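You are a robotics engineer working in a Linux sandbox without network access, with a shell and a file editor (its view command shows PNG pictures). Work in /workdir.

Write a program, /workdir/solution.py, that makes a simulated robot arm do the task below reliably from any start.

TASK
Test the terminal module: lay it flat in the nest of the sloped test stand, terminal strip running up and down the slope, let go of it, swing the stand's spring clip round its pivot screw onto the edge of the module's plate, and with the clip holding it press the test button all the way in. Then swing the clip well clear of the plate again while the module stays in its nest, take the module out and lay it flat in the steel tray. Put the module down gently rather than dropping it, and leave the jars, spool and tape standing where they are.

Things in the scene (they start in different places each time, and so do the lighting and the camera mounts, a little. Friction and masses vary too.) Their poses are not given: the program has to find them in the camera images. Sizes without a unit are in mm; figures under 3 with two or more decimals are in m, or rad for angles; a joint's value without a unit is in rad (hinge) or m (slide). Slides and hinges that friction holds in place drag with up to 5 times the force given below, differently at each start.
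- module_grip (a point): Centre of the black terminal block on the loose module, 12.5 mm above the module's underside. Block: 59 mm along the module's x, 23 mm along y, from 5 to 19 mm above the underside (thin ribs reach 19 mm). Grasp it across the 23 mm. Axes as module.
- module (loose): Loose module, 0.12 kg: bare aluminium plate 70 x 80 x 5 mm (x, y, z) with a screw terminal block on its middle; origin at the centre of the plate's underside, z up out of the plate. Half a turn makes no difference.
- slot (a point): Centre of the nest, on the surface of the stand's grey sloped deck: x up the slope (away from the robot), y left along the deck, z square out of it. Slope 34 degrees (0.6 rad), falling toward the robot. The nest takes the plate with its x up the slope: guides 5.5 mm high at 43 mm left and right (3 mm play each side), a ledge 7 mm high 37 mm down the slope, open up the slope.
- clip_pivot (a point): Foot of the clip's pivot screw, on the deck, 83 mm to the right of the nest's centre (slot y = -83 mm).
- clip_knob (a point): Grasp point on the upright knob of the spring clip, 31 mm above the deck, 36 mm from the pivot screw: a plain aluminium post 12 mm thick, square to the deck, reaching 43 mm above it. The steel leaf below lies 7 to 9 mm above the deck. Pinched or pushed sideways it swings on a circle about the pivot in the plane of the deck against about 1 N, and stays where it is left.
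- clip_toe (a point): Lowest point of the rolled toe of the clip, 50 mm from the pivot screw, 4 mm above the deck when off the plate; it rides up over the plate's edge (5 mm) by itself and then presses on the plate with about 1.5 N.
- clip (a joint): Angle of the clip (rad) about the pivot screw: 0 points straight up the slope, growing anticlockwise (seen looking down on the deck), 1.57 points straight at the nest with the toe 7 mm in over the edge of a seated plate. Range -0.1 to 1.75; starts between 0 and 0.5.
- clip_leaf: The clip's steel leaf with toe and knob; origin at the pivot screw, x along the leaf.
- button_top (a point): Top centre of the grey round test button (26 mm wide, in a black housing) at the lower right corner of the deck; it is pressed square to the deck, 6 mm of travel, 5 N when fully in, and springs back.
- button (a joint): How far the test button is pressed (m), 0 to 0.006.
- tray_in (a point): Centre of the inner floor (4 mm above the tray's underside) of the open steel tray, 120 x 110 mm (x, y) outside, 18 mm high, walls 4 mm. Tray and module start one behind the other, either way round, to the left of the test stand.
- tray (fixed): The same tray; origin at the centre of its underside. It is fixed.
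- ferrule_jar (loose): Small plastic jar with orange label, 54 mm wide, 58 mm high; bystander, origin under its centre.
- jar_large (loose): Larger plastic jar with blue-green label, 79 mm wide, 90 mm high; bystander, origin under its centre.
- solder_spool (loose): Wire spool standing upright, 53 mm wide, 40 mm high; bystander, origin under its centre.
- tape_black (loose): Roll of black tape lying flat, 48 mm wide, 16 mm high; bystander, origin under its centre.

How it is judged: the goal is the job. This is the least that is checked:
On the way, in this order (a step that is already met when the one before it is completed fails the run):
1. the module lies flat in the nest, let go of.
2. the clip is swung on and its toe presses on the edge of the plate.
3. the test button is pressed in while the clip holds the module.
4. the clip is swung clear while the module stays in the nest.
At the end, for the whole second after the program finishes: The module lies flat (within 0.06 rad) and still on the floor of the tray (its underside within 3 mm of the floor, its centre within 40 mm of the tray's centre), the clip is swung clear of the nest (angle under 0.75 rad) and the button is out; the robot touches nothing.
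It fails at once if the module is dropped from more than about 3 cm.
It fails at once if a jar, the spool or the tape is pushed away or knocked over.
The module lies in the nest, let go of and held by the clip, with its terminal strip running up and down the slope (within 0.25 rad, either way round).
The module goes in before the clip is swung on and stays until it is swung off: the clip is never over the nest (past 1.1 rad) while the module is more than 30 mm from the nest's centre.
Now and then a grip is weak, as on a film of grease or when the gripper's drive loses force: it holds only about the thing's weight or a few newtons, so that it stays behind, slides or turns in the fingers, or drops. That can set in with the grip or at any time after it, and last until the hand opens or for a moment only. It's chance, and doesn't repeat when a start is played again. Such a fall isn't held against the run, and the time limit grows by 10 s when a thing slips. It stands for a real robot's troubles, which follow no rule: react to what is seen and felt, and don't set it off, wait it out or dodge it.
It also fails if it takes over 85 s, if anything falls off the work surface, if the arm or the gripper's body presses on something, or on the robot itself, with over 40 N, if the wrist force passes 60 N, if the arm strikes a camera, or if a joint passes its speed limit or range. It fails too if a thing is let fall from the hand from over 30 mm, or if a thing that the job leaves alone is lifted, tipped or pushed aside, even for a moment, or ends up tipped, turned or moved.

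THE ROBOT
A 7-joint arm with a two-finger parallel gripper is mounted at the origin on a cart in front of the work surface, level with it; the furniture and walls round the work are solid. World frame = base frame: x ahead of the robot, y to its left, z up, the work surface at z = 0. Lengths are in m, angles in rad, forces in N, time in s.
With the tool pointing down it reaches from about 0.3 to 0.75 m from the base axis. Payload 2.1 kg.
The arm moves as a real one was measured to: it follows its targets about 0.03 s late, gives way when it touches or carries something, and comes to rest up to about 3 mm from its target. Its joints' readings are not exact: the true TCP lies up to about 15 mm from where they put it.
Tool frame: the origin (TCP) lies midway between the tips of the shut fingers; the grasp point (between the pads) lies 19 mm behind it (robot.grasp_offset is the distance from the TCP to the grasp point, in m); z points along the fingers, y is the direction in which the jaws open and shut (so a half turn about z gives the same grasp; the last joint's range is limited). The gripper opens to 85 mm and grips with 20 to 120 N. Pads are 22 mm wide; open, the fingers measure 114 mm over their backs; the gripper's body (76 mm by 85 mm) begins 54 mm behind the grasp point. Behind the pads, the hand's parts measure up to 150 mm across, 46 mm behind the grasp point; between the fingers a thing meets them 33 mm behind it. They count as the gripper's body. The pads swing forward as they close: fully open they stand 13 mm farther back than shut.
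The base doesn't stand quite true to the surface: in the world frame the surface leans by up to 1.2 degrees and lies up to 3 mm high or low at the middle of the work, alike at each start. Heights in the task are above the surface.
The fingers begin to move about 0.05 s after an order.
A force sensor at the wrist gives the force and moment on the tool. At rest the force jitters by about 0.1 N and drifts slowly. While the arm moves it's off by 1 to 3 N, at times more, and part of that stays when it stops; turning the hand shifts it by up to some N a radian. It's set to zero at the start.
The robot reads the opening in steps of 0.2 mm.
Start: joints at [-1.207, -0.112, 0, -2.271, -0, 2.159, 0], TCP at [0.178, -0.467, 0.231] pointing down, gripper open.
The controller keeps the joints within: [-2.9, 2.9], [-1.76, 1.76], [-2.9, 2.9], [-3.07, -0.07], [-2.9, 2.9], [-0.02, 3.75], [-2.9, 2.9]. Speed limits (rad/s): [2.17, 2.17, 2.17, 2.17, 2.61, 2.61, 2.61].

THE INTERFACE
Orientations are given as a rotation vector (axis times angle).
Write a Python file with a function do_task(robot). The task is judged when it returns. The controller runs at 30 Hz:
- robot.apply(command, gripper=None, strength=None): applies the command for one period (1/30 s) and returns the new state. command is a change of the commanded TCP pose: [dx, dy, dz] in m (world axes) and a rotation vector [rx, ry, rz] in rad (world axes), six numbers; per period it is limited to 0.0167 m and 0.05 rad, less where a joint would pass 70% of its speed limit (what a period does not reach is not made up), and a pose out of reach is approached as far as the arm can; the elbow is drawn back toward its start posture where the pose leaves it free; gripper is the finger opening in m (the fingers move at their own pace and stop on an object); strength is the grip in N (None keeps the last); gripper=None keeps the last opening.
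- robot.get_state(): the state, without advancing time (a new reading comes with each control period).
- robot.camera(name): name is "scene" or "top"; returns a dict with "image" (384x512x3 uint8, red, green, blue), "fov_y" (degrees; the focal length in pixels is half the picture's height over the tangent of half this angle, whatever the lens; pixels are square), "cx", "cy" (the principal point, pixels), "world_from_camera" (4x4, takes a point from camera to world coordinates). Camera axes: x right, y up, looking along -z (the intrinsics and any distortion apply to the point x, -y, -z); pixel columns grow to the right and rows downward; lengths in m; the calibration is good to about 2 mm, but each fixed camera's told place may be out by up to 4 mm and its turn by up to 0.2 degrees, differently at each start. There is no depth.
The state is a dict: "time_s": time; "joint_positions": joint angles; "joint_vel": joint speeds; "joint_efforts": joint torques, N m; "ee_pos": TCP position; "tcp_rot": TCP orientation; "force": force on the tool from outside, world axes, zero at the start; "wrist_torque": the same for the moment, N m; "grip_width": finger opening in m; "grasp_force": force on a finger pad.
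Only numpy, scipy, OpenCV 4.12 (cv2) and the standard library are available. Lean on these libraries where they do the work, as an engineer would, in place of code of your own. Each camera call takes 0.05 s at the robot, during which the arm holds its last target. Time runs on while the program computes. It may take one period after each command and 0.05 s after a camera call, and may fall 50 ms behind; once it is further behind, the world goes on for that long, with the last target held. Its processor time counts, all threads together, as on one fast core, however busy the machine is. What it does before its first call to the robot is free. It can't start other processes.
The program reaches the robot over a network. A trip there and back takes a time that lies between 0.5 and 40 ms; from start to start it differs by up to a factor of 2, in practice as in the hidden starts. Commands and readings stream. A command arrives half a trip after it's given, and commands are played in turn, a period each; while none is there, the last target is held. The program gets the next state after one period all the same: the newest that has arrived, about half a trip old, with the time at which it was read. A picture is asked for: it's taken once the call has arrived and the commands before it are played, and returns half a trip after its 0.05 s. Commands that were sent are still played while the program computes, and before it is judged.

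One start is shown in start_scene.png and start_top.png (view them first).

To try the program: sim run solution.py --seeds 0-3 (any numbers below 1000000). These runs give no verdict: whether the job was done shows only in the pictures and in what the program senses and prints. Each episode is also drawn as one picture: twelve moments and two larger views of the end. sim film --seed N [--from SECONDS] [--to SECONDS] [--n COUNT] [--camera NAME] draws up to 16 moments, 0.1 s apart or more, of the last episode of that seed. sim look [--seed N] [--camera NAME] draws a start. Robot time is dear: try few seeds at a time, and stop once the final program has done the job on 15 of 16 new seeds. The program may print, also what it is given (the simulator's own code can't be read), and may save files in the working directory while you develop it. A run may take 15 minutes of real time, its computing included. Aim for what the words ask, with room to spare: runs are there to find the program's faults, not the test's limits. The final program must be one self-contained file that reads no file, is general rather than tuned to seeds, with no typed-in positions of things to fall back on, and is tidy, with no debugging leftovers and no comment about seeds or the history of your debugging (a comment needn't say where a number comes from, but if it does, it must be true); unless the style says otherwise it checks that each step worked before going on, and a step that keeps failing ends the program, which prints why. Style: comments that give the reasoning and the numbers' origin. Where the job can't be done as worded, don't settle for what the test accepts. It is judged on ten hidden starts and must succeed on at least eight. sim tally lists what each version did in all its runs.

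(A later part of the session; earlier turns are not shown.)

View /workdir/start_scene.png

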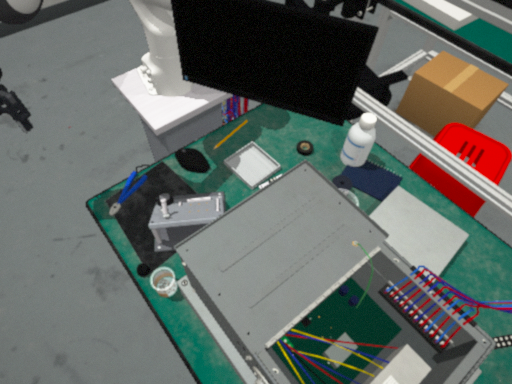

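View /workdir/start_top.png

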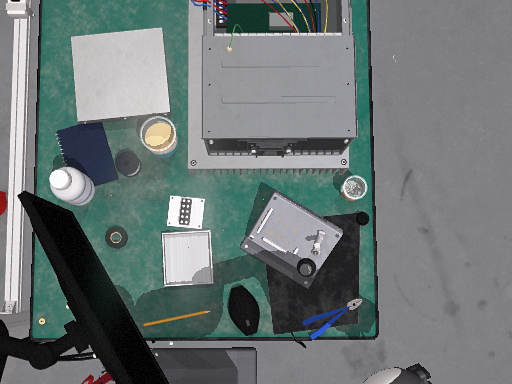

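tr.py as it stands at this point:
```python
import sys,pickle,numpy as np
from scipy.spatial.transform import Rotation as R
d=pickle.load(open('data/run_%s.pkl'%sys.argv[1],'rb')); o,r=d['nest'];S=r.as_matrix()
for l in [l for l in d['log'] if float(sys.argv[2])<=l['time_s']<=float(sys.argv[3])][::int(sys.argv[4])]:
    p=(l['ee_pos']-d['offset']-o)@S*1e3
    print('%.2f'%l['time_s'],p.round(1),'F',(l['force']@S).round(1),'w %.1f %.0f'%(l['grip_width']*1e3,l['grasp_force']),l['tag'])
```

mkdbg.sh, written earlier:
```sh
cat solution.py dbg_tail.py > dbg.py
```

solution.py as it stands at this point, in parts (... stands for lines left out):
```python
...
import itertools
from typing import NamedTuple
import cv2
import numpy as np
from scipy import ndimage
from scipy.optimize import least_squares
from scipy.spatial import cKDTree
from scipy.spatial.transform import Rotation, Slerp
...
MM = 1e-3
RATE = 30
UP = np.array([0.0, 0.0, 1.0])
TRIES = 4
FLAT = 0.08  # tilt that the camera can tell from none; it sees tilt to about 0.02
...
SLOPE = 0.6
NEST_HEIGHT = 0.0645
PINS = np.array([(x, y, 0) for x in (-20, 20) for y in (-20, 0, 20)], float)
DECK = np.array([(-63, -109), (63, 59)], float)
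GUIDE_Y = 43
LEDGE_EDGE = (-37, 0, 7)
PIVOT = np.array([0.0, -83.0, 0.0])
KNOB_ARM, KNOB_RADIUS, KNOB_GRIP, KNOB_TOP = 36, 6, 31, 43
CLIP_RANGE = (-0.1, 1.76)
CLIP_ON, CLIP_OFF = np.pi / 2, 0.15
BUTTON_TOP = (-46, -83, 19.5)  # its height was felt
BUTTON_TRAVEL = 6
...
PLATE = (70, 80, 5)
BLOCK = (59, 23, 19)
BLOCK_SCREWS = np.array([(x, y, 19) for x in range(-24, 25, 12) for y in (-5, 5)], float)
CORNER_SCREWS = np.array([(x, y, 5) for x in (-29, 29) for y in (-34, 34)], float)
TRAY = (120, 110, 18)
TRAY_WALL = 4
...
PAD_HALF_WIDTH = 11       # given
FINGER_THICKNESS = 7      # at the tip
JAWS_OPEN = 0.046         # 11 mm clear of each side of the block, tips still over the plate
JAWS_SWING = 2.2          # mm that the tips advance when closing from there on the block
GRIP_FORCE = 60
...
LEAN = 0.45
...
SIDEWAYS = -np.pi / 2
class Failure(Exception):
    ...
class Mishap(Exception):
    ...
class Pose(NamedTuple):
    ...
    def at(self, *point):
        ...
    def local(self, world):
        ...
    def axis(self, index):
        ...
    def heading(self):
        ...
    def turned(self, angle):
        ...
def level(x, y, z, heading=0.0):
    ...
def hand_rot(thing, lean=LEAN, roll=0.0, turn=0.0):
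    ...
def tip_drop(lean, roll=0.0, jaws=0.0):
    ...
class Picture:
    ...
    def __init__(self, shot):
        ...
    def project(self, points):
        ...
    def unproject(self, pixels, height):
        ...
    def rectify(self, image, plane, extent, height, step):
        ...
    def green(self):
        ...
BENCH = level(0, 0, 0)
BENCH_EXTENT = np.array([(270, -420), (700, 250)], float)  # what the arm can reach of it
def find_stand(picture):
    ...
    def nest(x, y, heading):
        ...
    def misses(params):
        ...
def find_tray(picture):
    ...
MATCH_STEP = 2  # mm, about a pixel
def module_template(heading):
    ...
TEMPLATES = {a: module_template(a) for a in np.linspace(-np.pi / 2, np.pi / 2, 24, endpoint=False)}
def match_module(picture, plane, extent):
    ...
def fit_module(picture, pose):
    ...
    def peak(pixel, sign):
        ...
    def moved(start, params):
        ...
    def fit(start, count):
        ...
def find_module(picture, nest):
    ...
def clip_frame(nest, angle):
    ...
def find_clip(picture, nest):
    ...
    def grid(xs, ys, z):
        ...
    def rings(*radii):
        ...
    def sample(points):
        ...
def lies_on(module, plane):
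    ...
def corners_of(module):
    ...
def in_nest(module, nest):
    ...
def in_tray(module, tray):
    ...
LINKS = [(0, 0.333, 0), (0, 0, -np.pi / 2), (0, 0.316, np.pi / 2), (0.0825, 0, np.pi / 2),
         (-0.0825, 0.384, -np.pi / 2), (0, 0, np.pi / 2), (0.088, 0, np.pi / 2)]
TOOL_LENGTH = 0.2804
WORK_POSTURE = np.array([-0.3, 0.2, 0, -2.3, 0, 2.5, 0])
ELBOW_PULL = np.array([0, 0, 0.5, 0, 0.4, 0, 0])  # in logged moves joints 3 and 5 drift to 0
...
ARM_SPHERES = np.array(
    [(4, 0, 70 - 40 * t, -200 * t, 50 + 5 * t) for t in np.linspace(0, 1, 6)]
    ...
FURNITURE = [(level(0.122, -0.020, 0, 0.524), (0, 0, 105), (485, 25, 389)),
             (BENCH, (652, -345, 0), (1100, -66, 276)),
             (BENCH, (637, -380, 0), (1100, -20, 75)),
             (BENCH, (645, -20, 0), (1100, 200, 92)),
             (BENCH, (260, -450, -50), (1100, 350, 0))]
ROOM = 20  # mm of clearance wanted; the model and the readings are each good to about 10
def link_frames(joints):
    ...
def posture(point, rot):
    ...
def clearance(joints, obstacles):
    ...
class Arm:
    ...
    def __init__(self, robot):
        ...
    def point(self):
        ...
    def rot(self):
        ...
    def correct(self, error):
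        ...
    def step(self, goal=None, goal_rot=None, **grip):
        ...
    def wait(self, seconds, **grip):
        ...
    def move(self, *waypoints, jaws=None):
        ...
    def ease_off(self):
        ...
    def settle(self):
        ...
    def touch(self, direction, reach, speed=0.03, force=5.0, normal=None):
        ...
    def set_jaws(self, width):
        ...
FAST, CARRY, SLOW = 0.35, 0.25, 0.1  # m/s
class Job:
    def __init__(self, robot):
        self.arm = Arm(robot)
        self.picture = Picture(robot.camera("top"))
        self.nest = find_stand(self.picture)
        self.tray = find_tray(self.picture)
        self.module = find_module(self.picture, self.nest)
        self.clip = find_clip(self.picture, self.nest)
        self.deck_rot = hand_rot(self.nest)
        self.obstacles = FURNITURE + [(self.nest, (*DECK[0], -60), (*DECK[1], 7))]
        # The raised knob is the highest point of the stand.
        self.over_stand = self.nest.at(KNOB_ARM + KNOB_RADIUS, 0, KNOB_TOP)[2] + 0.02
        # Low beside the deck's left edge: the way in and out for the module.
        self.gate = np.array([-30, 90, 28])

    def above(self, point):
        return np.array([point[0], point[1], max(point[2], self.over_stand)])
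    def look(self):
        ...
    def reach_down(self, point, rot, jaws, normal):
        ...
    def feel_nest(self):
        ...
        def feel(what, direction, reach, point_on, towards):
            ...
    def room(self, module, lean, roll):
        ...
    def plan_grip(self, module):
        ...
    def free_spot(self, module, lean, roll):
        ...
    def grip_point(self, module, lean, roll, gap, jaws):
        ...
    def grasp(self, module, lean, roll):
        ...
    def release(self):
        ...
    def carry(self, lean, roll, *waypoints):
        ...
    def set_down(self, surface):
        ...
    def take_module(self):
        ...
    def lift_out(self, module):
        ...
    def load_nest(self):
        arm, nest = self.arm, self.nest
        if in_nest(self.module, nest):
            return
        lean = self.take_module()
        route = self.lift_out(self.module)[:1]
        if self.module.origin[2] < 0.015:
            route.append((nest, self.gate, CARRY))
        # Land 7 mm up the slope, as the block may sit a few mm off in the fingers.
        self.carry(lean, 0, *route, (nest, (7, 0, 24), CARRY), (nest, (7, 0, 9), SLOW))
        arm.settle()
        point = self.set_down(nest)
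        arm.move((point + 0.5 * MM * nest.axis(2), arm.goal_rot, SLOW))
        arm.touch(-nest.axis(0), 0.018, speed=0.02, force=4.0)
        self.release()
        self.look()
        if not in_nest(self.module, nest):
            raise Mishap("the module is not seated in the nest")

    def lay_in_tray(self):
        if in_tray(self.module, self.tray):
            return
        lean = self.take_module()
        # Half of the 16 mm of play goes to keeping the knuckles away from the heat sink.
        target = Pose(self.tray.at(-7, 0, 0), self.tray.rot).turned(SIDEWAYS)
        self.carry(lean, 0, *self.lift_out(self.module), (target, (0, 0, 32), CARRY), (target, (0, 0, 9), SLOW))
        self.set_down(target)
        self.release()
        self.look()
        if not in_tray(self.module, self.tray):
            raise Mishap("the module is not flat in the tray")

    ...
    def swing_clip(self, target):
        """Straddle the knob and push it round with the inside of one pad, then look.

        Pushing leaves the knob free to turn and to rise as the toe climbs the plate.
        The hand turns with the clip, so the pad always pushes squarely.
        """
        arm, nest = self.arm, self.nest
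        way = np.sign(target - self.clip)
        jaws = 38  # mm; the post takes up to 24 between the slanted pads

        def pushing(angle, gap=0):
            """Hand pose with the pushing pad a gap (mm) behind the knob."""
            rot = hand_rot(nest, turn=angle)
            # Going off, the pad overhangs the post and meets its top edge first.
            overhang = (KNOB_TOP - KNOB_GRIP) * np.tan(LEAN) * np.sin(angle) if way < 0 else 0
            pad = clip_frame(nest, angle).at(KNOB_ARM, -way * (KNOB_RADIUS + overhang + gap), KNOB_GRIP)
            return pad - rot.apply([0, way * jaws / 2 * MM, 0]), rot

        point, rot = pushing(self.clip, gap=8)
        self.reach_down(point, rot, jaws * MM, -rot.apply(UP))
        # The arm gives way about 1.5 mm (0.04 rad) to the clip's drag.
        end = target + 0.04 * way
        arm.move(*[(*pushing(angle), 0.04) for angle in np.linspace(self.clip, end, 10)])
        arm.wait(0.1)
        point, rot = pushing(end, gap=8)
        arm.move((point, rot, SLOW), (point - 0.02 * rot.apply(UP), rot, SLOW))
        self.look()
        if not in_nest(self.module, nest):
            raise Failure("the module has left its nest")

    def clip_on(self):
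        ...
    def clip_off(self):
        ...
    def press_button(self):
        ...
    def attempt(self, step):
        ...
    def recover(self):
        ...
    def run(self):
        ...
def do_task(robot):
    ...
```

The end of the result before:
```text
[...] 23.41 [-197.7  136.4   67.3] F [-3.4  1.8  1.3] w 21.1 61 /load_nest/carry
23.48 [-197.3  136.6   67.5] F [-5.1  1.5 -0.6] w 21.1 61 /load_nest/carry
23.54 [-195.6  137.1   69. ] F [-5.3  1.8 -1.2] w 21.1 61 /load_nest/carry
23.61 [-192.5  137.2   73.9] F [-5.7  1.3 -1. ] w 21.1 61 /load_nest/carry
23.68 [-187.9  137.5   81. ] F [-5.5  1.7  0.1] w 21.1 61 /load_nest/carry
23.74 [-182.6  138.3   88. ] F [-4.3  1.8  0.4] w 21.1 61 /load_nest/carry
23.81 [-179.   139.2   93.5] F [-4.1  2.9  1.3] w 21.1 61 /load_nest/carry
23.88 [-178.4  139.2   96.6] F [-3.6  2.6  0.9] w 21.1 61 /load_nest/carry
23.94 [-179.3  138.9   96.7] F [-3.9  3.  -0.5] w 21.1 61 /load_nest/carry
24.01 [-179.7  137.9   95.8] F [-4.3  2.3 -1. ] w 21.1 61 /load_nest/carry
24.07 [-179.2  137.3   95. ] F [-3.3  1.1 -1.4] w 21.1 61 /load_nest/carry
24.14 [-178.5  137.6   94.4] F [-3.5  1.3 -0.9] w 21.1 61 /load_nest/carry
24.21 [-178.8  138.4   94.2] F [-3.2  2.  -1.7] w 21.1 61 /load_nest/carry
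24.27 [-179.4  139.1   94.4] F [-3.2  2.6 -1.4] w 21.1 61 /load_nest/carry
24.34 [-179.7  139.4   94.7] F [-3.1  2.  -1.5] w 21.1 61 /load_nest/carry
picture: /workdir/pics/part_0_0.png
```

```bash
cd /workdir; python3 - <<'E'
s=open('solution.py').read()
a=s.index("        # The arm gives way about 1.5 mm"); b=s.index("        arm.move((point, rot, SLOW), (point - 0.02")
s=s[:a]+'''        arm.move(*[(*pushing(angle, -self.give), 0.04) for angle in np.linspace(self.clip, target, 10)])
        arm.wait(0.1)
        point, rot = pushing(target, gap=4)
'''+s[b:]
s=s.replace('''        self.look()
        if not in_nest(self.module, nest):
            raise Failure("the module has left its nest")
''','''        self.look()
        self.give = np.clip(self.give + way * (target - self.clip) * KNOB_ARM, 4, 16)
        if not in_nest(self.module, nest):
            raise Failure("the module has left its nest")
''')
s=s.replace('''        self.gate = np.array([-30, 90, 28])
''','''        self.gate = np.array([-30, 90, 28])
        # How far (mm) arm and fingers yield to the clip's drag; updated after each swing.
        self.give = 10
''')
open('solution.py','w').write(s)
E
sh mkdbg.sh; time sim run dbg.py --seeds 0,6,8,13
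```

```text
seed 0: ran (45.88 s, 0.61 s of it while the program computed)
  peaks (forces smoothed over 0.04 s; joint_speed as a share of its limit): {'wrist_N': 14.04, 'joint_speed': 0.69}
  printed:
      2.9 /feel_nest/touch (array([-0.1,  6.8,  7.7]), 'dF 22')
      4.6 /feel_nest/touch (array([ 0.4, 38.9,  7.1]), 'dF 7')
      6.3 /feel_nest/touch (array([-29.1,  10.1,   6.8]), 'dF 8')
      6.3 /feel_nest [ 5.2 -1.5  6.7]
      6.3 /load_nest/plan_grip (array([0.559, 0.011, 0.   ]), np.float64(0.16), (0, 0), False)
      9.2 /load_nest/grasp/touch (array([559. ,  10.2,   3.3]), 'dF 15')
      9.9 /load_nest/grasp (21.3, 64.9)
     12.8 /load_nest/touch (array([557.4,  -4.7,   7.8]), 'dF 5')
     14.8 /load_nest/grasp/touch (array([5.58e+02, 5.00e-01, 6.60e+00]), 'dF 8')
     15.5 /load_nest/grasp (21.1, 62.9)
     18.7 /load_nest/touch (array([ 1.1, -0.9, 12. ]), 'dF 7')
     19.8 /load_nest/touch (array([-8. , -1.2, 12.8]), 'dF 5')
     21.3 /load_nest/look clip 0.02 nest [-2.1 -0.8 -0. ] 0.001 tray [  94.6 -233.3   59.3] tilt [-0.37  0.43  0.83]
     27.3 /clip_on/look clip 1.52 nest [-2.2  2.9  0. ] 0.004 tray [  97.  -230.6   59.3] tilt [-0.37  0.43  0.83]
     29.7 /press_button/touch (array([-53. , -83.2,  18. ]), 'dF 15')
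     36.2 /clip_off/look clip -0.00 nest [-2.2  2.9  0. ] 0.003 tray [  97.  -230.6   59.3] tilt [-0.37  0.43  0.83]
     36.2 /lay_in_tray/plan_grip (array([ 0.512, -0.23 ,  0.063]), np.float64(-0.85), (0.45, 0), True)
     38.3 /lay_in_tray/grasp/touch (array([-7.1,  2.1,  8.1]), 'dF 11')
     39.0 /lay_in_tray/grasp (20.9, 61.3)
     41.9 /lay_in_tray/touch (array([436. ,  15.8,  13. ]), 'dF 5')
     44.3 /lay_in_tray/look clip -0.00 nest [-227.8  107.5   77.7] 2.211 tray [-4.2  1.1 -4. ] tilt [0. 0. 1.]
    done
    log 3750369 min clearance (10, 14.7, '/load_nest/grasp/touch') min q1 -0.75
seed 6: ran (39.15 s, 0.45 s of it while the program computed)
  peaks (forces smoothed over 0.04 s; joint_speed as a share of its limit): {'wrist_N': 14.67, 'joint_speed': 0.68}
  printed:
      2.9 /feel_nest/touch (array([-0.2,  7.1,  7.6]), 'dF 22')
      4.6 /feel_nest/touch (array([ 0.5, 40.8,  7.2]), 'dF 6')
      6.3 /feel_nest/touch (array([-29. ,   9.8,   6.6]), 'dF 9')
      6.3 /feel_nest [6.4 0.6 6.4]
      6.3 /load_nest/plan_grip (array([ 0.445, -0.009,  0.   ]), np.float64(-0.12), (0.45, 0), True)
      9.2 /load_nest/grasp/touch (array([440. ,  -9.3,   4.2]), 'dF 9')
      9.9 /load_nest/grasp (21.1, 62.4)
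     12.8 /load_nest/touch (array([ 0.6, -0.7, 16.8]), 'dF 9')
     13.7 /load_nest/touch (array([-4.1, -0.6, 17.5]), 'dF 6')
     15.2 /load_nest/look clip 0.47 nest [-2.4 -0.7 -0. ] 0.000 tray [ -75.5 -184.3   59.2] tilt [-0.42  0.38  0.83]
     20.9 /clip_on/look clip 1.55 nest [-2.4  2.8  0. ] 0.002 tray [ -73.1 -181.9   59.1] tilt [-0.42  0.38  0.83]
     23.3 /press_button/touch (array([-53.1, -83.1,  18.5]), 'dF 16')
     29.8 /clip_off/look clip -0.03 nest [-2.5  2.8  0. ] 0.004 tray [ -73.1 -181.9   59.1] tilt [-0.42  0.38  0.83]
     29.8 /lay_in_tray/plan_grip (array([ 0.502, -0.226,  0.063]), np.float64(-0.74), (0.45, 0), True)
     32.0 /lay_in_tray/grasp/touch (array([-7.6,  2.2,  7.9]), 'dF 11')
     32.7 /lay_in_tray/grasp (21.1, 61.4)
     35.3 /lay_in_tray/touch (array([550.6, -34.5,  15.6]), 'dF 4')
     37.6 /lay_in_tray/look clip -0.03 nest [-110.8  176.1   -2.3] -0.732 tray [-5.2  0.3 -4. ] tilt [ 0. -0.  1.]
    done
    log 3612687 min clearance (15, 35.2, '/lay_in_tray/touch') min q1 -0.81
seed 8: ran (44.45 s, 0.47 s of it while the program computed)
  peaks (forces smoothed over 0.04 s; joint_speed as a share of its limit): {'wrist_N': 15.39, 'joint_speed': 0.68}
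  printed:
      3.0 /feel_nest/touch (array([-0.4,  7.3,  5.8]), 'dF 22')
      4.8 /feel_nest/touch (array([ 0.5, 41.5,  7.2]), 'dF 7')
      6.5 /feel_nest/touch (array([-27. ,   9.7,   6.6]), 'dF 8')
      6.5 /feel_nest [8.8 0.4 6. ]
      6.5 /load_nest/plan_grip (array([ 0.441, -0.022,  0.   ]), np.float64(-0.09), (0.45, 0), True)
      9.2 /load_nest/grasp/touch (array([435.3, -23. ,   4.6]), 'dF 8')
      9.9 /load_nest/grasp (21.1, 62.2)
     13.0 /load_nest/touch (array([ 1. , -0.4, 11.9]), 'dF 8')
     13.9 /load_nest/touch (array([-5.8, -0.1, 13. ]), 'dF 5')
     15.4 /load_nest/look clip 0.07 nest [-2.2  0.2 -0. ] 0.002 tray [ -51.3 -176.6   59.2] tilt [-0.46  0.33  0.83]
     21.4 /clip_on/look clip 1.67 nest [-2.3  2.8  0. ] 0.005 tray [ -50.  -174.3   59.2] tilt [-0.46  0.33  0.83]
     23.7 /press_button/touch (array([-53.1, -82.8,  18.2]), 'dF 16')
     30.3 /clip_off/look clip 0.05 nest [-2.3  2.8  0. ] 0.005 tray [ -50.  -174.3   59.2] tilt [-0.46  0.33  0.83]
     30.3 /lay_in_tray/plan_grip (array([ 0.486, -0.188,  0.063]), np.float64(-0.62), (0.45, 0), True)
     32.4 /lay_in_tray/grasp/touch (array([-7.5,  2.8,  8. ]), 'dF 12')
     33.1 /lay_in_tray/grasp (20.9, 61.4)
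    lay_in_tray: the module slipped out of the fingers
     35.1 /recover/look clip 0.05 nest [-2.3  2.9  0. ] 0.006 tray [ -50.  -174.3   59.2] tilt [-0.46  0.33  0.83]
     35.1 /lay_in_tray/plan_grip (array([ 0.486, -0.188,  0.063]), np.float64(-0.62), (0.45, 0), True)
     37.2 /lay_in_tray/grasp/touch (array([-7.4,  2.8,  8. ]), 'dF 12')
     37.9 /lay_in_tray/grasp (20.9, 61.5)
     40.7 /lay_in_tray/touch (array([538.1, -11.6,  16.3]), 'dF 3')
     43.0 /lay_in_tray/look clip 0.05 nest [-83.6 175.5 -21. ] 2.046 tray [-4.6  1.2 -4. ] tilt [0. 0. 1.]
    done
    log 3516239 min clearance (29, 40.8, '/lay_in_tray/release') min q1 -0.75
seed 13: ran (44.73 s, 0.52 s of it while the program computed)
  peaks (forces smoothed over 0.04 s; joint_speed as a share of its limit): {'wrist_N': 14.61, 'joint_speed': 0.65}
  printed:
      3.0 /feel_nest/touch (array([-0.2,  6.7,  7.7]), 'dF 18')
      4.7 /feel_nest/touch (array([ 0.4, 39.5,  7.2]), 'dF 8')
      6.4 /feel_nest/touch (array([-28.6,  10. ,   6.7]), 'dF 9')
      6.4 /feel_nest [ 5.8 -0.9  6.9]
      6.4 /load_nest/plan_grip (array([0.565, 0.014, 0.   ]), np.float64(-0.35), (0, 0), False)
      8.9 /load_nest/grasp/touch (array([565.2,  13.5,   3.5]), 'dF 16')
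      9.6 /load_nest/grasp (21.1, 63.2)
     12.1 /load_nest/touch (array([557.4,  11.3,   8.2]), 'dF 5')
     14.0 /load_nest/grasp/touch (array([557.5,  16.1,   6.6]), 'dF 7')
     14.7 /load_nest/grasp (21.1, 62.2)
     17.9 /load_nest/touch (array([ 1. , -0.8, 12.1]), 'dF 7')
     18.9 /load_nest/touch (array([-6.4, -0.9, 13. ]), 'dF 6')
     20.4 /load_nest/look clip 0.20 nest [-2.3 -0.6  0. ] 0.001 tray [  80.7 -217.3   59.2] tilt [-0.4   0.4   0.83]
     26.2 /clip_on/look clip 1.57 nest [-2.3  2.8  0. ] -0.002 tray [  83.1 -215.1   59.2] tilt [-0.4   0.4   0.83]
     28.7 /press_button/touch (array([-53. , -83.2,  18.1]), 'dF 16')
     35.2 /clip_off/look clip -0.00 nest [-2.3  2.8  0. ] -0.002 tray [  83.1 -215.1   59.2] tilt [-0.4   0.4   0.83]
     35.2 /lay_in_tray/plan_grip (array([ 0.522, -0.197,  0.063]), np.float64(-0.78), (0.45, 0), True)
     37.4 /lay_in_tray/grasp/touch (array([-7.2,  2.1,  8.1]), 'dF 11')
     38.1 /lay_in_tray/grasp (20.9, 61.3)
     40.9 /lay_in_tray/touch (array([415.7,  16. ,  12.2]), 'dF 7')
     43.2 /lay_in_tray/look clip -0.00 nest [-219.5   79.9   72. ] -0.702 tray [-4.7  0.8 -4. ] tilt [ 0. -0.  1.]
    done
    log 3766239 min clearance (9, 14.3, '/load_nest/grasp') min q1 -0.69
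seed 0 drawn, picture: /workdir/pics/film_29_0.png
seed 6 drawn, picture: /workdir/pics/film_29_6.png
seed 8 drawn, picture: /workdir/pics/film_29_8.png
seed 13 drawn, picture: /workdir/pics/film_29_13.png
4 run

real	1m29.851s
user	0m0.039s
sys	0m0.008s
```

View /workdir/pics/film_29_6.png

```bash
cd /workdir; python3 tr.py 3612687 9.7 14.2 2; python3 tr.py 3516239 33 34 1 ; python3 tr.py 3516239 39.8 41.2 1
```

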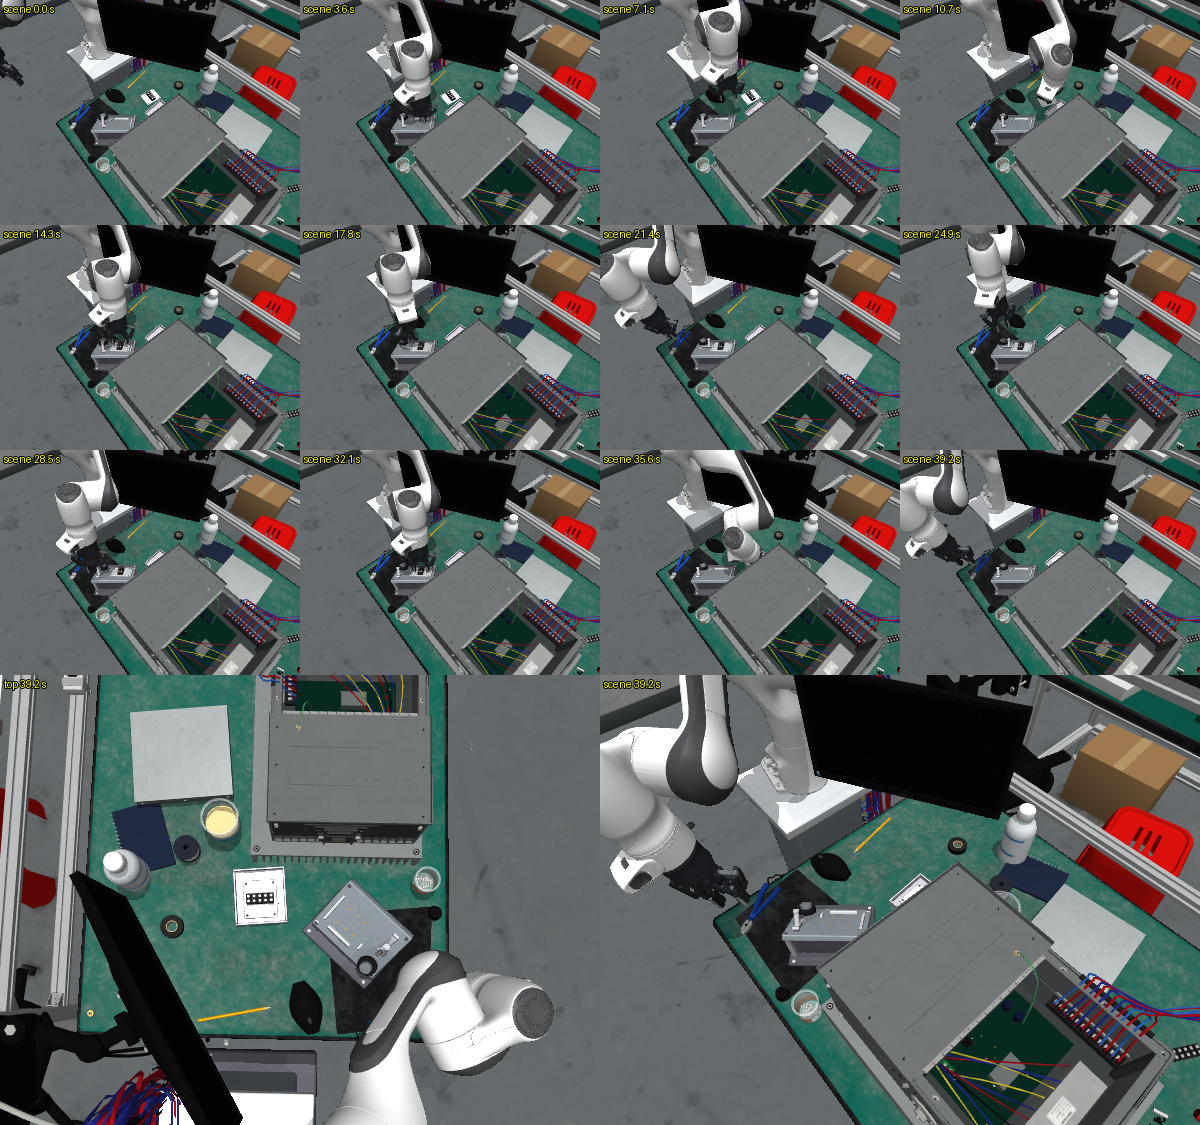

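```text
9.72 [-191.2  120.5   61.9] F [-1.8 -3.6  2.7] w 36.4 0 /load_nest/grasp
9.78 [-191.6  120.7   62.1] F [-2.2 -2.5  4.1] w 26.4 0 /load_nest/grasp
9.85 [-191.   121.    62.5] F [-2.5 -3.7  2.8] w 21.1 62 /load_nest/grasp
9.92 [-191.   120.5   62.4] F [-2.7 -3.5  1.7] w 21.1 62 /load_nest/grasp
9.98 [-191.5  120.    62.4] F [-1.6 -4.   3.6] w 21.1 63 /load_nest/carry
10.05 [-191.5  120.    62.4] F [-2.  -3.7  2.8] w 21.1 63 /load_nest/carry
10.12 [-191.2  120.2   62.6] F [-3.4 -3.8  1.2] w 21.1 62 /load_nest/carry
10.18 [-189.7  120.7   64.1] F [-3.5 -3.6  0.1] w 21.1 62 /load_nest/carry
10.25 [-186.3  121.2   68.9] F [-3.3 -3.5  0.5] w 21.1 62 /load_nest/carry
10.32 [-181.2  121.7   76. ] F [-2.9 -4.   1.3] w 21.1 62 /load_nest/carry
10.38 [-175.7  122.2   83. ] F [-3.4 -3.6  2. ] w 21.1 62 /load_nest/carry
10.45 [-169.5  122.7   86.8] F [-4.1 -1.9  2.6] w 21.1 62 /load_nest/carry
10.52 [-160.5  121.9   85.9] F [-4.3 -1.2  1.9] w 21.1 62 /load_nest/carry
10.58 [-147.9  119.4   80.7] F [-2.4 -2.2  1. ] w 21.1 62 /load_nest/carry
10.65 [-134.8  114.8   75.2] F [-1.8 -3.8  0.2] w 21.1 62 /load_nest/carry
10.72 [-122.9  110.1   70.9] F [-2.2 -3.7 -1. ] w 21.1 62 /load_nest/carry
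10.78 [-111.7  107.5   67.3] F [-2.5 -3.3 -0.2] w 21.1 62 /load_nest/carry
10.85 [-100.3  106.1   63.5] F [-2.4 -2.   0.3] w 21.1 62 /load_nest/carry
10.92 [-88.8 104.   59.2] F [-3.  -1.6  0.7] w 22.4 21 /load_nest/carry
10.98 [-77.  100.9  54.6] F [-3.1 -1.9  0.3] w 22.5 14 /load_nest/carry
11.05 [-65.1  97.4  50. ] F [-3.3 -2.   0.1] w 20.4 62 /load_nest/carry
11.12 [-53.3  94.   45.5] F [-2.1 -1.4 -0.3] w 20.4 63 /load_nest/carry
11.18 [-42.4  90.5  41.5] F [-1.4 -0.  -1.6] w 20.4 63 /load_nest/carry
11.25 [-34.1  84.3  38.3] F [-2.3  0.7 -1.1] w 20.4 63 /load_nest/carry
11.32 [-28.4  72.9  36.1] F [-3.4  0.9 -1.1] w 20.4 63 /load_nest/carry
11.38 [-21.9  56.6  34.9] F [-4.   0.3 -1.3] w 20.4 63 /load_nest/carry
11.45 [-13.4  38.2  34.2] F [-2.3 -1.1 -0.9] w 20.4 63 /load_nest/carry
11.52 [-5.8 20.6 34. ] F [-1.1 -2.  -0.4] w 20.4 63 /load_nest/carry
11.58 [-0.2  6.4 33.5] F [-0.8 -3.3 -0.5] w 20.4 63 /load_nest/carry
11.65 [ 2.6 -2.7 31.7] F [-0.8 -3.6 -0.5] w 20.4 63 /load_nest/carry
11.72 [ 2.5 -5.9 28.4] F [-1.5 -2.9 -0.1] w 20.4 63 /load_nest/carry
11.78 [ 1.5 -4.  23.3] F [-1.9 -1.6 -1. ] w 20.4 63 /load_nest/carry
11.85 [ 0.2 -0.6 18.9] F [-2.3  0.1 -2.3] w 20.4 63 /load_nest/carry
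11.92 [-0.1  0.6 17.5] F [-3.9 -1.   1.9] w 20.4 63 /load_nest
11.98 [ 1.5  0.2 18.3] F [-2.3 -1.2 -0.7] w 20.4 63 /load_nest
12.05 [ 2.8 -0.8 18.9] F [-1.8 -1.5 -0.6] w 20.4 63 /load_nest
12.12 [ 2.6 -1.2 19. ] F [-2.3 -1.7 -1.2] w 20.4 63 /load_nest
12.18 [ 1.9 -0.6 19.1] F [-2.5 -1.2 -1. ] w 20.4 63 /load_nest
12.25 [ 1.7  0.2 19.3] F [-2.4 -1.1 -1.2] w 20.4 63 /load_nest
12.32 [ 1.6  0.5 19.5] F [-2.4 -1.  -1.1] w 20.4 63 /load_nest
12.38 [ 1.7  0.3 19.7] F [-2.1 -1.3 -0.7] w 20.4 63 /load_nest/touch
12.45 [ 1.8 -0.1 19.6] F [-2.3 -1.2 -0.8] w 20.4 63 /load_nest/touch
12.52 [ 1.5 -0.5 19.3] F [-2.1 -1.2 -0.9] w 20.4 63 /load_nest/touch
12.58 [ 0.8 -0.7 18.4] F [-2.3 -1.3 -0.9] w 20.4 63 /load_nest/touch
12.65 [ 0.5 -0.7 17.1] F [-2.7 -2.5  4.6] w 20.4 63 /load_nest/touch
12.72 [ 0.5 -0.7 16.8] F [-3.7 -2.8  7.4] w 20.4 64 /load_nest/touch
12.78 [ 0.6 -0.7 16.8] F [-3.2 -2.8  7. ] w 20.4 64 /load_nest/touch
12.85 [ 0.9 -0.4 17.1] F [-3.7 -2.2  2.7] w 20.4 63 /load_nest
12.92 [ 1.6  0.  17.7] F [-2.3 -1.1 -0.1] w 20.4 63 /load_nest
12.98 [ 1.4  0.  17.8] F [-2.1 -0.9 -0.3] w 20.4 63 /load_nest
13.05 [ 0.7 -0.4 17.7] F [-2.2 -0.9 -0.2] w 20.4 63 /load_nest
13.12 [ 0.2 -0.6 17.6] F [-2.3 -1.1  0.2] w 20.4 63 /load_nest/touch
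13.18 [-0.1 -0.6 17.7] F [-1.9 -1.1 -0.1] w 20.4 63 /load_nest/touch
13.25 [-1.2 -0.7 17.7] F [-2.  -1.3 -0.4] w 20.4 63 /load_nest/touch
13.32 [-2.9 -0.6 17.6] F [-2.1 -1.4 -0.2] w 20.4 63 /load_nest/touch
13.38 [-3.6 -0.5 17.5] F [-1.4 -1.2  0.1] w 20.4 63 /load_nest/touch
13.45 [-3.8 -0.6 17.5] F [ 0.4 -1.2 -0.4] w 20.4 63 /load_nest/touch
13.52 [-3.9 -0.6 17.5] F [ 1.5 -1.1 -0.4] w 20.4 63 /load_nest/touch
13.58 [-4.  -0.6 17.5] F [ 2.9 -1.4 -0.1] w 20.4 63 /load_nest/touch
13.65 [-4.1 -0.6 17.5] F [ 3.2 -1.5 -0.2] w 20.4 63 /load_nest/touch
13.72 [-3.9 -0.5 17.6] F [ 0.2 -1.  -1.2] w 20.4 63 /load_nest/release
13.78 [-3.7 -0.8 17.8] F [-0.9 -1.1 -1.1] w 21.1 47 /load_nest/release
13.85 [-3.9 -1.  18.1] F [-1.2 -1.3  0.4] w 30.1 0 /load_nest/release
13.92 [-3.9 -0.8 18.2] F [-1.2 -1.3  0.5] w 40.0 0 /load_nest/release
13.98 [-3.9 -0.6 18.2] F [-1.3 -1.   0.5] w 45.9 0 /load_nest/release
14.05 [-4.  -0.5 18.2] F [-1.2 -1.1  0.5] w 45.9 0 /load_nest/release
14.12 [-4.  -0.6 18.2] F [-1.2 -1.2  0.6] w 45.9 0 /load_nest/look
14.18 [-3.8 -0.7 18.3] F [-1.8 -1.1 -0.1] w 45.9 0 /load_nest/look
33.02 [-6.3 -0.  13.4] F [ 2.1 -0.5 -1.7] w 20.9 61 /lay_in_tray/grasp
33.06 [-6.5  0.1 13.3] F [ 1.7  0.2 -2.5] w 20.9 61 /lay_in_tray/grasp
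33.09 [-6.7  0.9 13.2] F [ 3.1  0.9 -2.6] w 20.9 61 /lay_in_tray/grasp
33.12 [-6.7  1.7 13.2] F [ 3.3  0.9 -2.5] w 20.9 61 /lay_in_tray/carry
33.16 [-6.7  1.9 13.2] F [ 2.   1.  -0.4] w 20.9 61 /lay_in_tray/carry
33.19 [-6.8  1.8 13.2] F [ 2.6  0.4 -0.9] w 20.9 61 /lay_in_tray/carry
33.23 [-6.8  2.  13.2] F [ 3.  -1.4 -1.8] w 22.4 20 /lay_in_tray/carry
33.26 [-6.7  2.  13.3] F [ 2.2  0.  -2.5] w 22.7 9 /lay_in_tray/carry
33.29 [-6.7  2.1 13.8] F [ 1.9 -0.2 -2.9] w 22.7 9 /lay_in_tray/carry
33.33 [-6.5  2.  14.8] F [ 1.5 -0.  -3. ] w 22.7 9 /lay_in_tray/carry
33.36 [-6.1  2.  16.8] F [ 1.7 -0.2 -3. ] w 22.7 8 /lay_in_tray/carry
33.39 [-5.5  2.  19.7] F [ 1.8 -0.4 -2.6] w 22.7 5 /lay_in_tray/carry
33.42 [-4.7  1.9 23.4] F [ 2.   0.2 -2. ] w 22.5 2 /lay_in_tray/carry
33.46 [-3.7  2.5 27.6] F [ 2.9  0.2 -1.4] w 17.8 0 /lay_in_tray/carry
33.49 [-3.1  3.8 31.8] F [ 3.6 -0.4 -0.5] w 12.3 0 /lay_in_tray/carry
33.52 [-3.1  6.2 35.6] F [ 3.8 -0.1  0.4] w 7.0 0 /recover/release
33.56 [-4.   9.2 38.3] F [3.4 1.6 1.7] w 1.8 0 /recover/release
33.59 [-5.2 12.1 39.8] F [2.5 3.1 1.1] w 3.3 0 /recover/release
33.62 [-6.6 13.9 39.9] F [2.4 3.2 0.1] w 8.1 0 /recover/release
33.66 [-7.8 14.3 39.3] F [ 2.1  3.2 -0.6] w 13.0 0 /recover/release
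33.69 [-8.6 13.7 38.3] F [ 1.7  1.8 -0.9] w 18.0 0 /recover/release
33.73 [-8.8 12.5 37.3] F [ 2.1  0.8 -1.5] w 23.1 0 /recover/release
33.76 [-8.5 11.3 36.4] F [ 2.2  0.5 -1.4] w 28.0 0 /recover/release
33.79 [-8.  10.4 36. ] F [ 2.4  0.4 -1.5] w 32.9 0 /recover/release
33.83 [-7.6 10.  35.9] F [ 2.6  0.3 -1.1] w 38.0 0 /recover/release
33.86 [-7.3 10.  35.9] F [ 2.7  1.1 -1.1] w 42.9 0 /recover/release
33.89 [-7.  10.3 35.9] F [ 2.8  1.  -1.2] w 45.8 0 /recover/release
33.92 [-6.9 10.7 36. ] F [ 2.7  1.1 -1.1] w 45.9 0 /recover/release
33.96 [-7.  10.9 36. ] F [ 2.4  1.1 -1.1] w 45.9 0 /recover/release
33.99 [-7.  11.1 36.1] F [ 2.7  1.1 -1. ] w 45.9 0 /recover/release
39.80 [-63.3 175.   17.8] F [-3.4 -0.2 -0.9] w 20.9 61 /lay_in_tray/carry
39.83 [-65.  175.4  15.8] F [-3.4  0.2 -0.6] w 20.9 61 /lay_in_tray/carry
39.87 [-66.9 175.5  13.3] F [-3.4  0.1 -1.4] w 20.9 61 /lay_in_tray/carry
39.90 [-68.9 175.6  10.6] F [-4.1  0.2 -1.8] w 20.9 61 /lay_in_tray/carry
39.93 [-70.9 175.6   7.8] F [-4.2  0.1 -2. ] w 20.9 61 /lay_in_tray/carry
39.97 [-72.8 175.8   5.2] F [-4.2 -0.3 -2.3] w 20.9 61 /lay_in_tray/carry
40.00 [-74.4 176.    3.1] F [-4.4  0.1 -2.5] w 20.9 61 /lay_in_tray/carry
40.03 [-75.6 176.2   1.5] F [-4.7  0.2 -3. ] w 20.9 61 /lay_in_tray/carry
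40.07 [-76.1 176.4   0.7] F [-4.3  0.4 -3. ] w 20.9 61 /lay_in_tray/carry
40.10 [-76.  176.5   0.5] F [-4.3  0.1 -2.4] w 20.9 61 /lay_in_tray/carry
40.13 [-75.3 176.6   0.6] F [-3.7 -0.  -1.7] w 20.9 61 /lay_in_tray/touch
40.17 [-74.4 176.7   0.7] F [-2.8  0.2 -1.2] w 20.9 61 /lay_in_tray/touch
40.20 [-73.7 176.9   0.8] F [-2.6 -0.  -1.2] w 20.9 61 /lay_in_tray/touch
40.23 [-73.6 176.8   0.8] F [-3.1 -0.2 -1.4] w 20.9 61 /lay_in_tray/touch
40.27 [-73.8 176.8   0.7] F [-3.  -0.2 -1.2] w 20.9 61 /lay_in_tray/touch
40.30 [-74.3 176.7   0.5] F [-3.1  0.  -1.4] w 20.9 61 /lay_in_tray/touch
40.33 [-75.  176.7   0.2] F [-3.6 -0.1 -1.3] w 20.9 61 /lay_in_tray/touch
40.37 [-75.8 176.7  -0.3] F [-3.7  0.  -1.5] w 20.9 61 /lay_in_tray/touch
40.40 [-76.5 176.6  -1. ] F [-3.8  0.1 -1.8] w 20.9 61 /lay_in_tray/touch
40.43 [-77.1 176.5  -1.8] F [-3.6  0.  -1.7] w 20.9 61 /lay_in_tray/touch
40.47 [-77.6 176.5  -2.6] F [-3.6  0.2 -1.7] w 20.9 61 /lay_in_tray/touch
40.50 [-78.  176.4  -3.2] F [-3.4 -0.1 -1.7] w 20.9 61 /lay_in_tray/touch
40.53 [-78.5 176.4  -3.8] F [-3.3  0.  -1.8] w 20.9 61 /lay_in_tray/touch
40.57 [-78.8 176.3  -4.2] F [-2.7 -0.4 -0.3] w 20.9 62 /lay_in_tray/touch
40.60 [-78.9 176.4  -4.5] F [-1.9 -0.7  1.1] w 20.9 62 /lay_in_tray/touch
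40.63 [-78.8 176.5  -4.5] F [-2.1 -0.4  0.8] w 20.9 62 /lay_in_tray/touch
40.67 [-78.7 176.6  -4.5] F [-2.4 -0.1  0.2] w 20.9 62 /lay_in_tray/touch
40.70 [-78.7 176.7  -4.5] F [-2.3 -0.2  0.1] w 20.9 62 /lay_in_tray/touch
40.73 [-78.6 176.7  -4.6] F [-2.5 -0.2  0.2] w 20.9 62 /lay_in_tray/touch
40.77 [-78.5 176.7  -4.6] F [-3.1 -0.1 -0.4] w 20.9 62 /lay_in_tray/release
40.80 [-78.3 176.9  -4.5] F [-3.   0.1 -1.5] w 20.9 61 /lay_in_tray/release
40.83 [-78.1 177.   -4.5] F [-2.4 -0.2 -0.7] w 23.4 0 /lay_in_tray/release
40.87 [-78.  177.2  -4.4] F [-2.2 -0.  -0.1] w 28.2 0 /lay_in_tray/release
40.90 [-77.8 177.3  -4.3] F [-2.3  0.1  0.1] w 33.1 0 /lay_in_tray/release
40.93 [-77.6 177.5  -4.3] F [-2.3  0.  -0.1] w 38.0 0 /lay_in_tray/release
40.97 [-77.6 177.6  -4.3] F [-2.2  0.1 -0.1] w 42.9 0 /lay_in_tray/release
41.00 [-77.5 177.6  -4.2] F [-2.4  0.1 -0.2] w 45.8 0 /lay_in_tray/release
41.03 [-77.5 177.6  -4.2] F [-2.4  0.  -0.1] w 45.9 0 /lay_in_tray/release
41.07 [-77.4 177.6  -4.2] F [-2.4  0.  -0.1] w 45.9 0 /lay_in_tray/release
41.10 [-77.4 177.6  -4.2] F [-2.3 -0.1 -0.1] w 45.9 0 /lay_in_tray/release
41.13 [-77.4 177.6  -4.1] F [-2.5  0.1 -0.2] w 45.9 0 /lay_in_tray/look
41.17 [-77.4 177.6  -4.1] F [-2.4 -0.  -0. ] w 45.9 0 /lay_in_tray/look
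41.20 [-77.3 177.7  -4. ] F [-2.8  0.  -0.5] w 45.9 0 /lay_in_tray/look
```

```bash
cd /workdir; python3 tr.py 3516239 32.1 33.15 1; python3 tr.py 3516239 23.0 23.8 3;  python3 tr.py 3516239 17.2 20.3 3; python3 tr.py 3516239 25.6 29.2 3
```

```text
32.12 [-7.8  2.8 11.6] F [ 2.2  0.8 -1.5] w 45.9 0 /lay_in_tray/grasp/touch
32.16 [-7.7  2.7 10.6] F [ 2.3  0.8 -1.4] w 45.9 0 /lay_in_tray/grasp/touch
32.19 [-7.6  2.7  9.6] F [ 2.5  1.  -1.1] w 45.9 0 /lay_in_tray/grasp/touch
32.23 [-7.5  2.7  8.7] F [ 2.7  0.9 -1. ] w 45.9 0 /lay_in_tray/grasp/touch
32.26 [-7.5  2.7  8. ] F [2.9 0.5 8.9] w 45.9 6 /lay_in_tray/grasp/touch
32.29 [-7.4  2.8  7.9] F [ 2.1 -1.1 10.8] w 45.9 6 /lay_in_tray/grasp/touch
32.33 [-7.4  2.7  8. ] F [ 2.1 -0.3  8.8] w 45.9 5 /lay_in_tray/grasp/touch
32.36 [-7.5  2.8  8. ] F [ 2.2 -0.1  8.9] w 45.9 5 /lay_in_tray/grasp/touch
32.39 [-7.5  2.8  8. ] F [ 2.3 -0.3  8.3] w 45.9 5 /lay_in_tray/grasp/touch
32.42 [-7.3  2.8  8.3] F [ 1.4 -0.2  2.7] w 45.9 2 /lay_in_tray/grasp
32.46 [-7.3  2.8  8.8] F [ 2.1  0.9 -1.1] w 45.9 0 /lay_in_tray/grasp
32.49 [-6.9  2.9  9.1] F [ 2.   0.9 -0.9] w 45.9 0 /lay_in_tray/grasp
32.52 [-6.5  3.   9.4] F [ 2.2  1.  -1.1] w 45.9 0 /lay_in_tray/grasp
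32.56 [-6.2  3.1  9.7] F [ 2.3  1.  -1.2] w 45.9 0 /lay_in_tray/grasp
32.59 [-6.1  3.1 10. ] F [ 2.4  1.3 -1.4] w 45.9 0 /lay_in_tray/grasp
32.62 [-6.3  3.1 10.4] F [ 2.3  1.1 -1.5] w 45.9 0 /lay_in_tray/grasp
32.66 [-6.5  3.  10.9] F [ 2.2  1.1 -1. ] w 45.9 0 /lay_in_tray/grasp
32.69 [-6.7  2.9 11.5] F [ 2.4  1.1 -1. ] w 45.9 0 /lay_in_tray/grasp
32.73 [-6.8  2.9 12. ] F [ 2.6  0.8 -0.9] w 45.9 0 /lay_in_tray/grasp
32.76 [-6.8  2.8 12.4] F [ 2.8  0.8 -0.8] w 45.9 0 /lay_in_tray/grasp
32.79 [-6.8  2.8 12.5] F [ 2.7  0.9 -0.7] w 45.9 0 /lay_in_tray/grasp
32.83 [-6.8  2.8 12.6] F [ 2.8  1.1 -1.3] w 43.6 0 /lay_in_tray/grasp
32.86 [-6.9  2.8 12.6] F [ 2.2  1.  -1.4] w 38.9 0 /lay_in_tray/grasp
32.89 [-6.9  2.8 12.6] F [ 2.4  0.9 -1.3] w 34.0 0 /lay_in_tray/grasp
32.92 [-6.9  2.8 12.6] F [ 2.5  1.  -1.2] w 29.0 0 /lay_in_tray/grasp
32.96 [-6.8  2.7 12.5] F [ 7.  -9.9  7.9] w 24.1 9 /lay_in_tray/grasp
32.99 [-6.5  0.8 13. ] F [ 2.2 -1.1 -1.5] w 20.9 61 /lay_in_tray/grasp
33.02 [-6.3 -0.  13.4] F [ 2.1 -0.5 -1.7] w 20.9 61 /lay_in_tray/grasp
33.06 [-6.5  0.1 13.3] F [ 1.7  0.2 -2.5] w 20.9 61 /lay_in_tray/grasp
33.09 [-6.7  0.9 13.2] F [ 3.1  0.9 -2.6] w 20.9 61 /lay_in_tray/grasp
33.12 [-6.7  1.7 13.2] F [ 3.3  0.9 -2.5] w 20.9 61 /lay_in_tray/carry
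23.02 [-53.3 -83.1  28.2] F [ 2.   1.3 -1.2] w 0.0 0 /press_button/touch
23.12 [-53.3 -83.   25.8] F [ 2.4  1.2 -1.1] w 0.0 0 /press_button/touch
23.22 [-53.2 -82.9  24.1] F [2.5 1.1 0.7] w 0.0 1 /press_button/touch
23.32 [-53.2 -82.9  22.8] F [2.4 0.9 1.3] w 0.0 1 /press_button/touch
23.42 [-53.2 -82.9  21. ] F [2.5 1.1 2.5] w 0.0 2 /press_button/touch
23.52 [-53.2 -82.8  19.1] F [2.6 1.  3.3] w -0.0 2 /press_button/touch
23.62 [-53.1 -82.8  18.2] F [ 2.1  0.5 14.5] w -0.0 8 /press_button/touch
23.72 [-53.1 -82.8  18.2] F [ 2.6  0.7 13.8] w -0.0 8 /press_button/touch
17.21 [ 31.4 -53.6  34.1] F [3.4 0.5 0.5] w 38.0 1 /clip_on
17.31 [ 28.8 -50.9  34.3] F [ 4.   0.4 -0.5] w 38.0 1 /clip_on
17.41 [ 25.9 -48.5  35.1] F [ 4.7  1.6 -0.6] w 38.0 1 /clip_on
17.51 [ 22.5 -46.1  35.9] F [ 4.7  1.1 -1.2] w 38.0 1 /clip_on
17.61 [ 19.1 -44.2  36.6] F [ 4.6  1.8 -0.4] w 38.0 1 /clip_on
17.71 [ 15.8 -43.   37.4] F [ 5.2  2.7 -0.1] w 38.0 1 /clip_on
17.81 [ 12.4 -42.1  38. ] F [ 5.1  3.2 -1.2] w 38.0 1 /clip_on
17.91 [  9.2 -41.8  38.7] F [6.  1.3 1.3] w 38.0 2 /clip_on
18.01 [  5.7 -41.7  39.6] F [6.  3.1 0.3] w 38.0 1 /clip_on
18.11 [  1.1 -40.8  39.7] F [6.5 4.2 0.3] w 38.0 1 /clip_on
18.21 [ -2.5 -40.9  39.8] F [ 6.6  4.7 -0.4] w 38.0 1 /clip_on
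18.31 [ -6.  -41.5  40.2] F [ 7.   5.6 -0.2] w 38.0 1 /clip_on
18.41 [ -9.7 -42.3  40.5] F [ 6.9  7.  -0. ] w 38.0 1 /clip_on
18.51 [-13.3 -43.4  40.6] F [6.1 7.5 0.7] w 38.0 1 /clip_on
18.61 [-16.6 -44.8  40.6] F [ 5.8  9.5 -0. ] w 38.0 1 /clip_on
18.71 [-18.8 -45.6  40.5] F [ 5.   9.6 -0.6] w 38.0 1 /clip_on
18.81 [-19.1 -45.8  40.5] F [ 5.1  9.6 -0.7] w 38.0 1 /clip_on
18.91 [-19.1 -45.8  40.5] F [ 4.8  9.6 -0.8] w 38.0 1 /clip_on
19.01 [-18.5 -45.7  40.5] F [ 3.3  9.  -1.4] w 38.0 0 /clip_on
19.11 [-14.4 -46.4  40.9] F [ 2.3  8.2 -1.4] w 38.0 0 /clip_on
19.21 [ -4.9 -46.7  43. ] F [ 3.7  8.4 -2.5] w 38.0 0 /clip_on
19.31 [  1.4 -47.1  50.2] F [ 4.1  9.  -2.3] w 38.0 0 /clip_on
19.41 [  4.2 -47.6  58.6] F [4.5 8.7 0.1] w 38.0 0 /clip_on
19.51 [  3.5 -47.4  60.5] F [ 3.9  9.  -1.5] w 38.0 0 /clip_on/look
19.61 [  2.1 -47.4  59.7] F [ 2.3  8.7 -2.2] w 38.0 0 /clip_on/look
19.71 [  7.9 -47.1  64. ] F [ 2.1  9.7 -2.9] w 38.0 0 /clip_on/look
19.81 [ 18.3 -49.4  79. ] F [ 4.3 10.1 -0.3] w 38.0 0 /clip_on/look
19.91 [ 23.1 -58.3  89.3] F [5.8 9.  1.6] w 38.0 0 /clip_on/look
20.01 [ 20.8 -71.2  85.6] F [ 4.1  7.4 -2.3] w 38.0 0 /clip_on/look
20.11 [ 20.1 -81.9  80.7] F [ 4.5  7.  -3. ] w 38.0 0 /clip_on/look
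20.21 [ 22.2 -90.8  81.4] F [ 4.3  6.9 -3. ] w 38.0 0 /clip_on/look
25.62 [ 13.8 -60.2  88.8] F [ 4.1  6.  -2. ] w 38.0 0 /clip_off
25.72 [ 16.3 -57.9  87. ] F [ 4.6  6.3 -2.5] w 38.0 0 /clip_off
25.82 [ 18.7 -55.5  85.3] F [ 4.5  6.8 -1.9] w 38.0 0 /clip_off
25.92 [ 21.2 -53.1  83.6] F [ 4.2  7.5 -1.6] w 38.0 0 /clip_off
26.02 [ 23.6 -50.8  82. ] F [ 4.4  8.4 -1.9] w 38.0 0 /clip_off
26.12 [ 25.9 -48.5  80.2] F [ 3.7  9.  -1.2] w 38.0 0 /clip_off
26.22 [ 24.3 -47.3  75.7] F [4.6 9.6 0.4] w 38.0 0 /clip_off
26.32 [ 14.4 -47.2  60.4] F [4.4 9.1 0.2] w 38.0 0 /clip_off
26.42 [ -1.1 -47.   37.7] F [ 2.   9.4 -3.3] w 38.0 0 /clip_off
26.52 [ -8.1 -46.8  23.7] F [ 1.8  9.5 -3.8] w 38.0 0 /clip_off
26.62 [ -6.4 -47.   22.5] F [ 3.3  9.2 -1.9] w 38.0 0 /clip_off
26.72 [ -4.8 -47.   24. ] F [ 3.4  9.1 -1. ] w 38.0 0 /clip_off
26.82 [ -5.1 -47.   24.1] F [ 2.9  9.2 -1.5] w 38.0 0 /clip_off
26.92 [ -3.2 -46.8  24.3] F [ 2.4  9.2 -1.3] w 38.0 0 /clip_off
27.02 [  0.6 -46.6  24.9] F [ 1.4  9.5 -1.8] w 38.0 1 /clip_off
27.12 [  3.5 -46.   25. ] F [ 1.4 10.1 -1.8] w 38.0 1 /clip_off
27.22 [  7.1 -46.2  24.9] F [ 1.   8.9 -1.6] w 38.0 1 /clip_off
27.32 [ 11.1 -47.8  24.9] F [ 1.5  9.1 -2.3] w 38.0 1 /clip_off
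27.42 [ 14.7 -49.9  24.9] F [ 1.7  8.3 -1.7] w 38.0 1 /clip_off
27.52 [ 17.9 -52.3  25. ] F [ 1.6  7.2 -2. ] w 38.0 1 /clip_off
27.62 [ 21.  -54.8  25.1] F [ 1.6  6.6 -2.1] w 38.0 1 /clip_off
27.72 [ 24.4 -57.1  25.3] F [ 2.4  6.5 -2.8] w 38.0 1 /clip_off
27.82 [ 27.6 -59.7  25.6] F [ 2.6  6.5 -2.4] w 38.0 1 /clip_off
27.92 [ 29.7 -63.   25.9] F [ 2.3  4.9 -1.7] w 38.0 1 /clip_off
28.02 [ 31.5 -66.2  26. ] F [ 1.8  4.7 -0.8] w 38.0 1 /clip_off
28.12 [ 33.4 -69.3  26.2] F [ 1.8  4.2 -0.9] w 38.0 1 /clip_off
28.22 [ 35.  -72.5  26.5] F [ 2.5  4.  -1. ] w 38.0 1 /clip_off
28.32 [ 36.2 -76.1  27. ] F [ 2.3  3.4 -1.7] w 38.0 1 /clip_off
28.42 [ 37.1 -80.   27.6] F [ 1.8  4.3 -2.2] w 38.0 1 /clip_off
28.52 [ 37.8 -83.7  28.2] F [ 1.5  4.1 -2.6] w 38.0 1 /clip_off
28.62 [ 38.4 -87.5  28.8] F [ 2.4  3.5 -2. ] w 38.0 1 /clip_off
28.72 [ 38.2 -91.3  29.4] F [ 1.8  3.1 -1.5] w 38.0 1 /clip_off
28.82 [ 37.8 -94.3  30.1] F [ 1.9  2.4 -2.2] w 38.0 1 /clip_off
28.92 [ 37.9 -95.3  30.3] F [ 2.1  2.6 -2.2] w 38.0 1 /clip_off
29.02 [ 37.9 -95.2  30.4] F [ 2.7  2.2 -1.7] w 38.0 0 /clip_off
29.12 [ 38.  -95.2  30.4] F [ 2.3  1.9 -1.8] w 38.0 0 /clip_off
```

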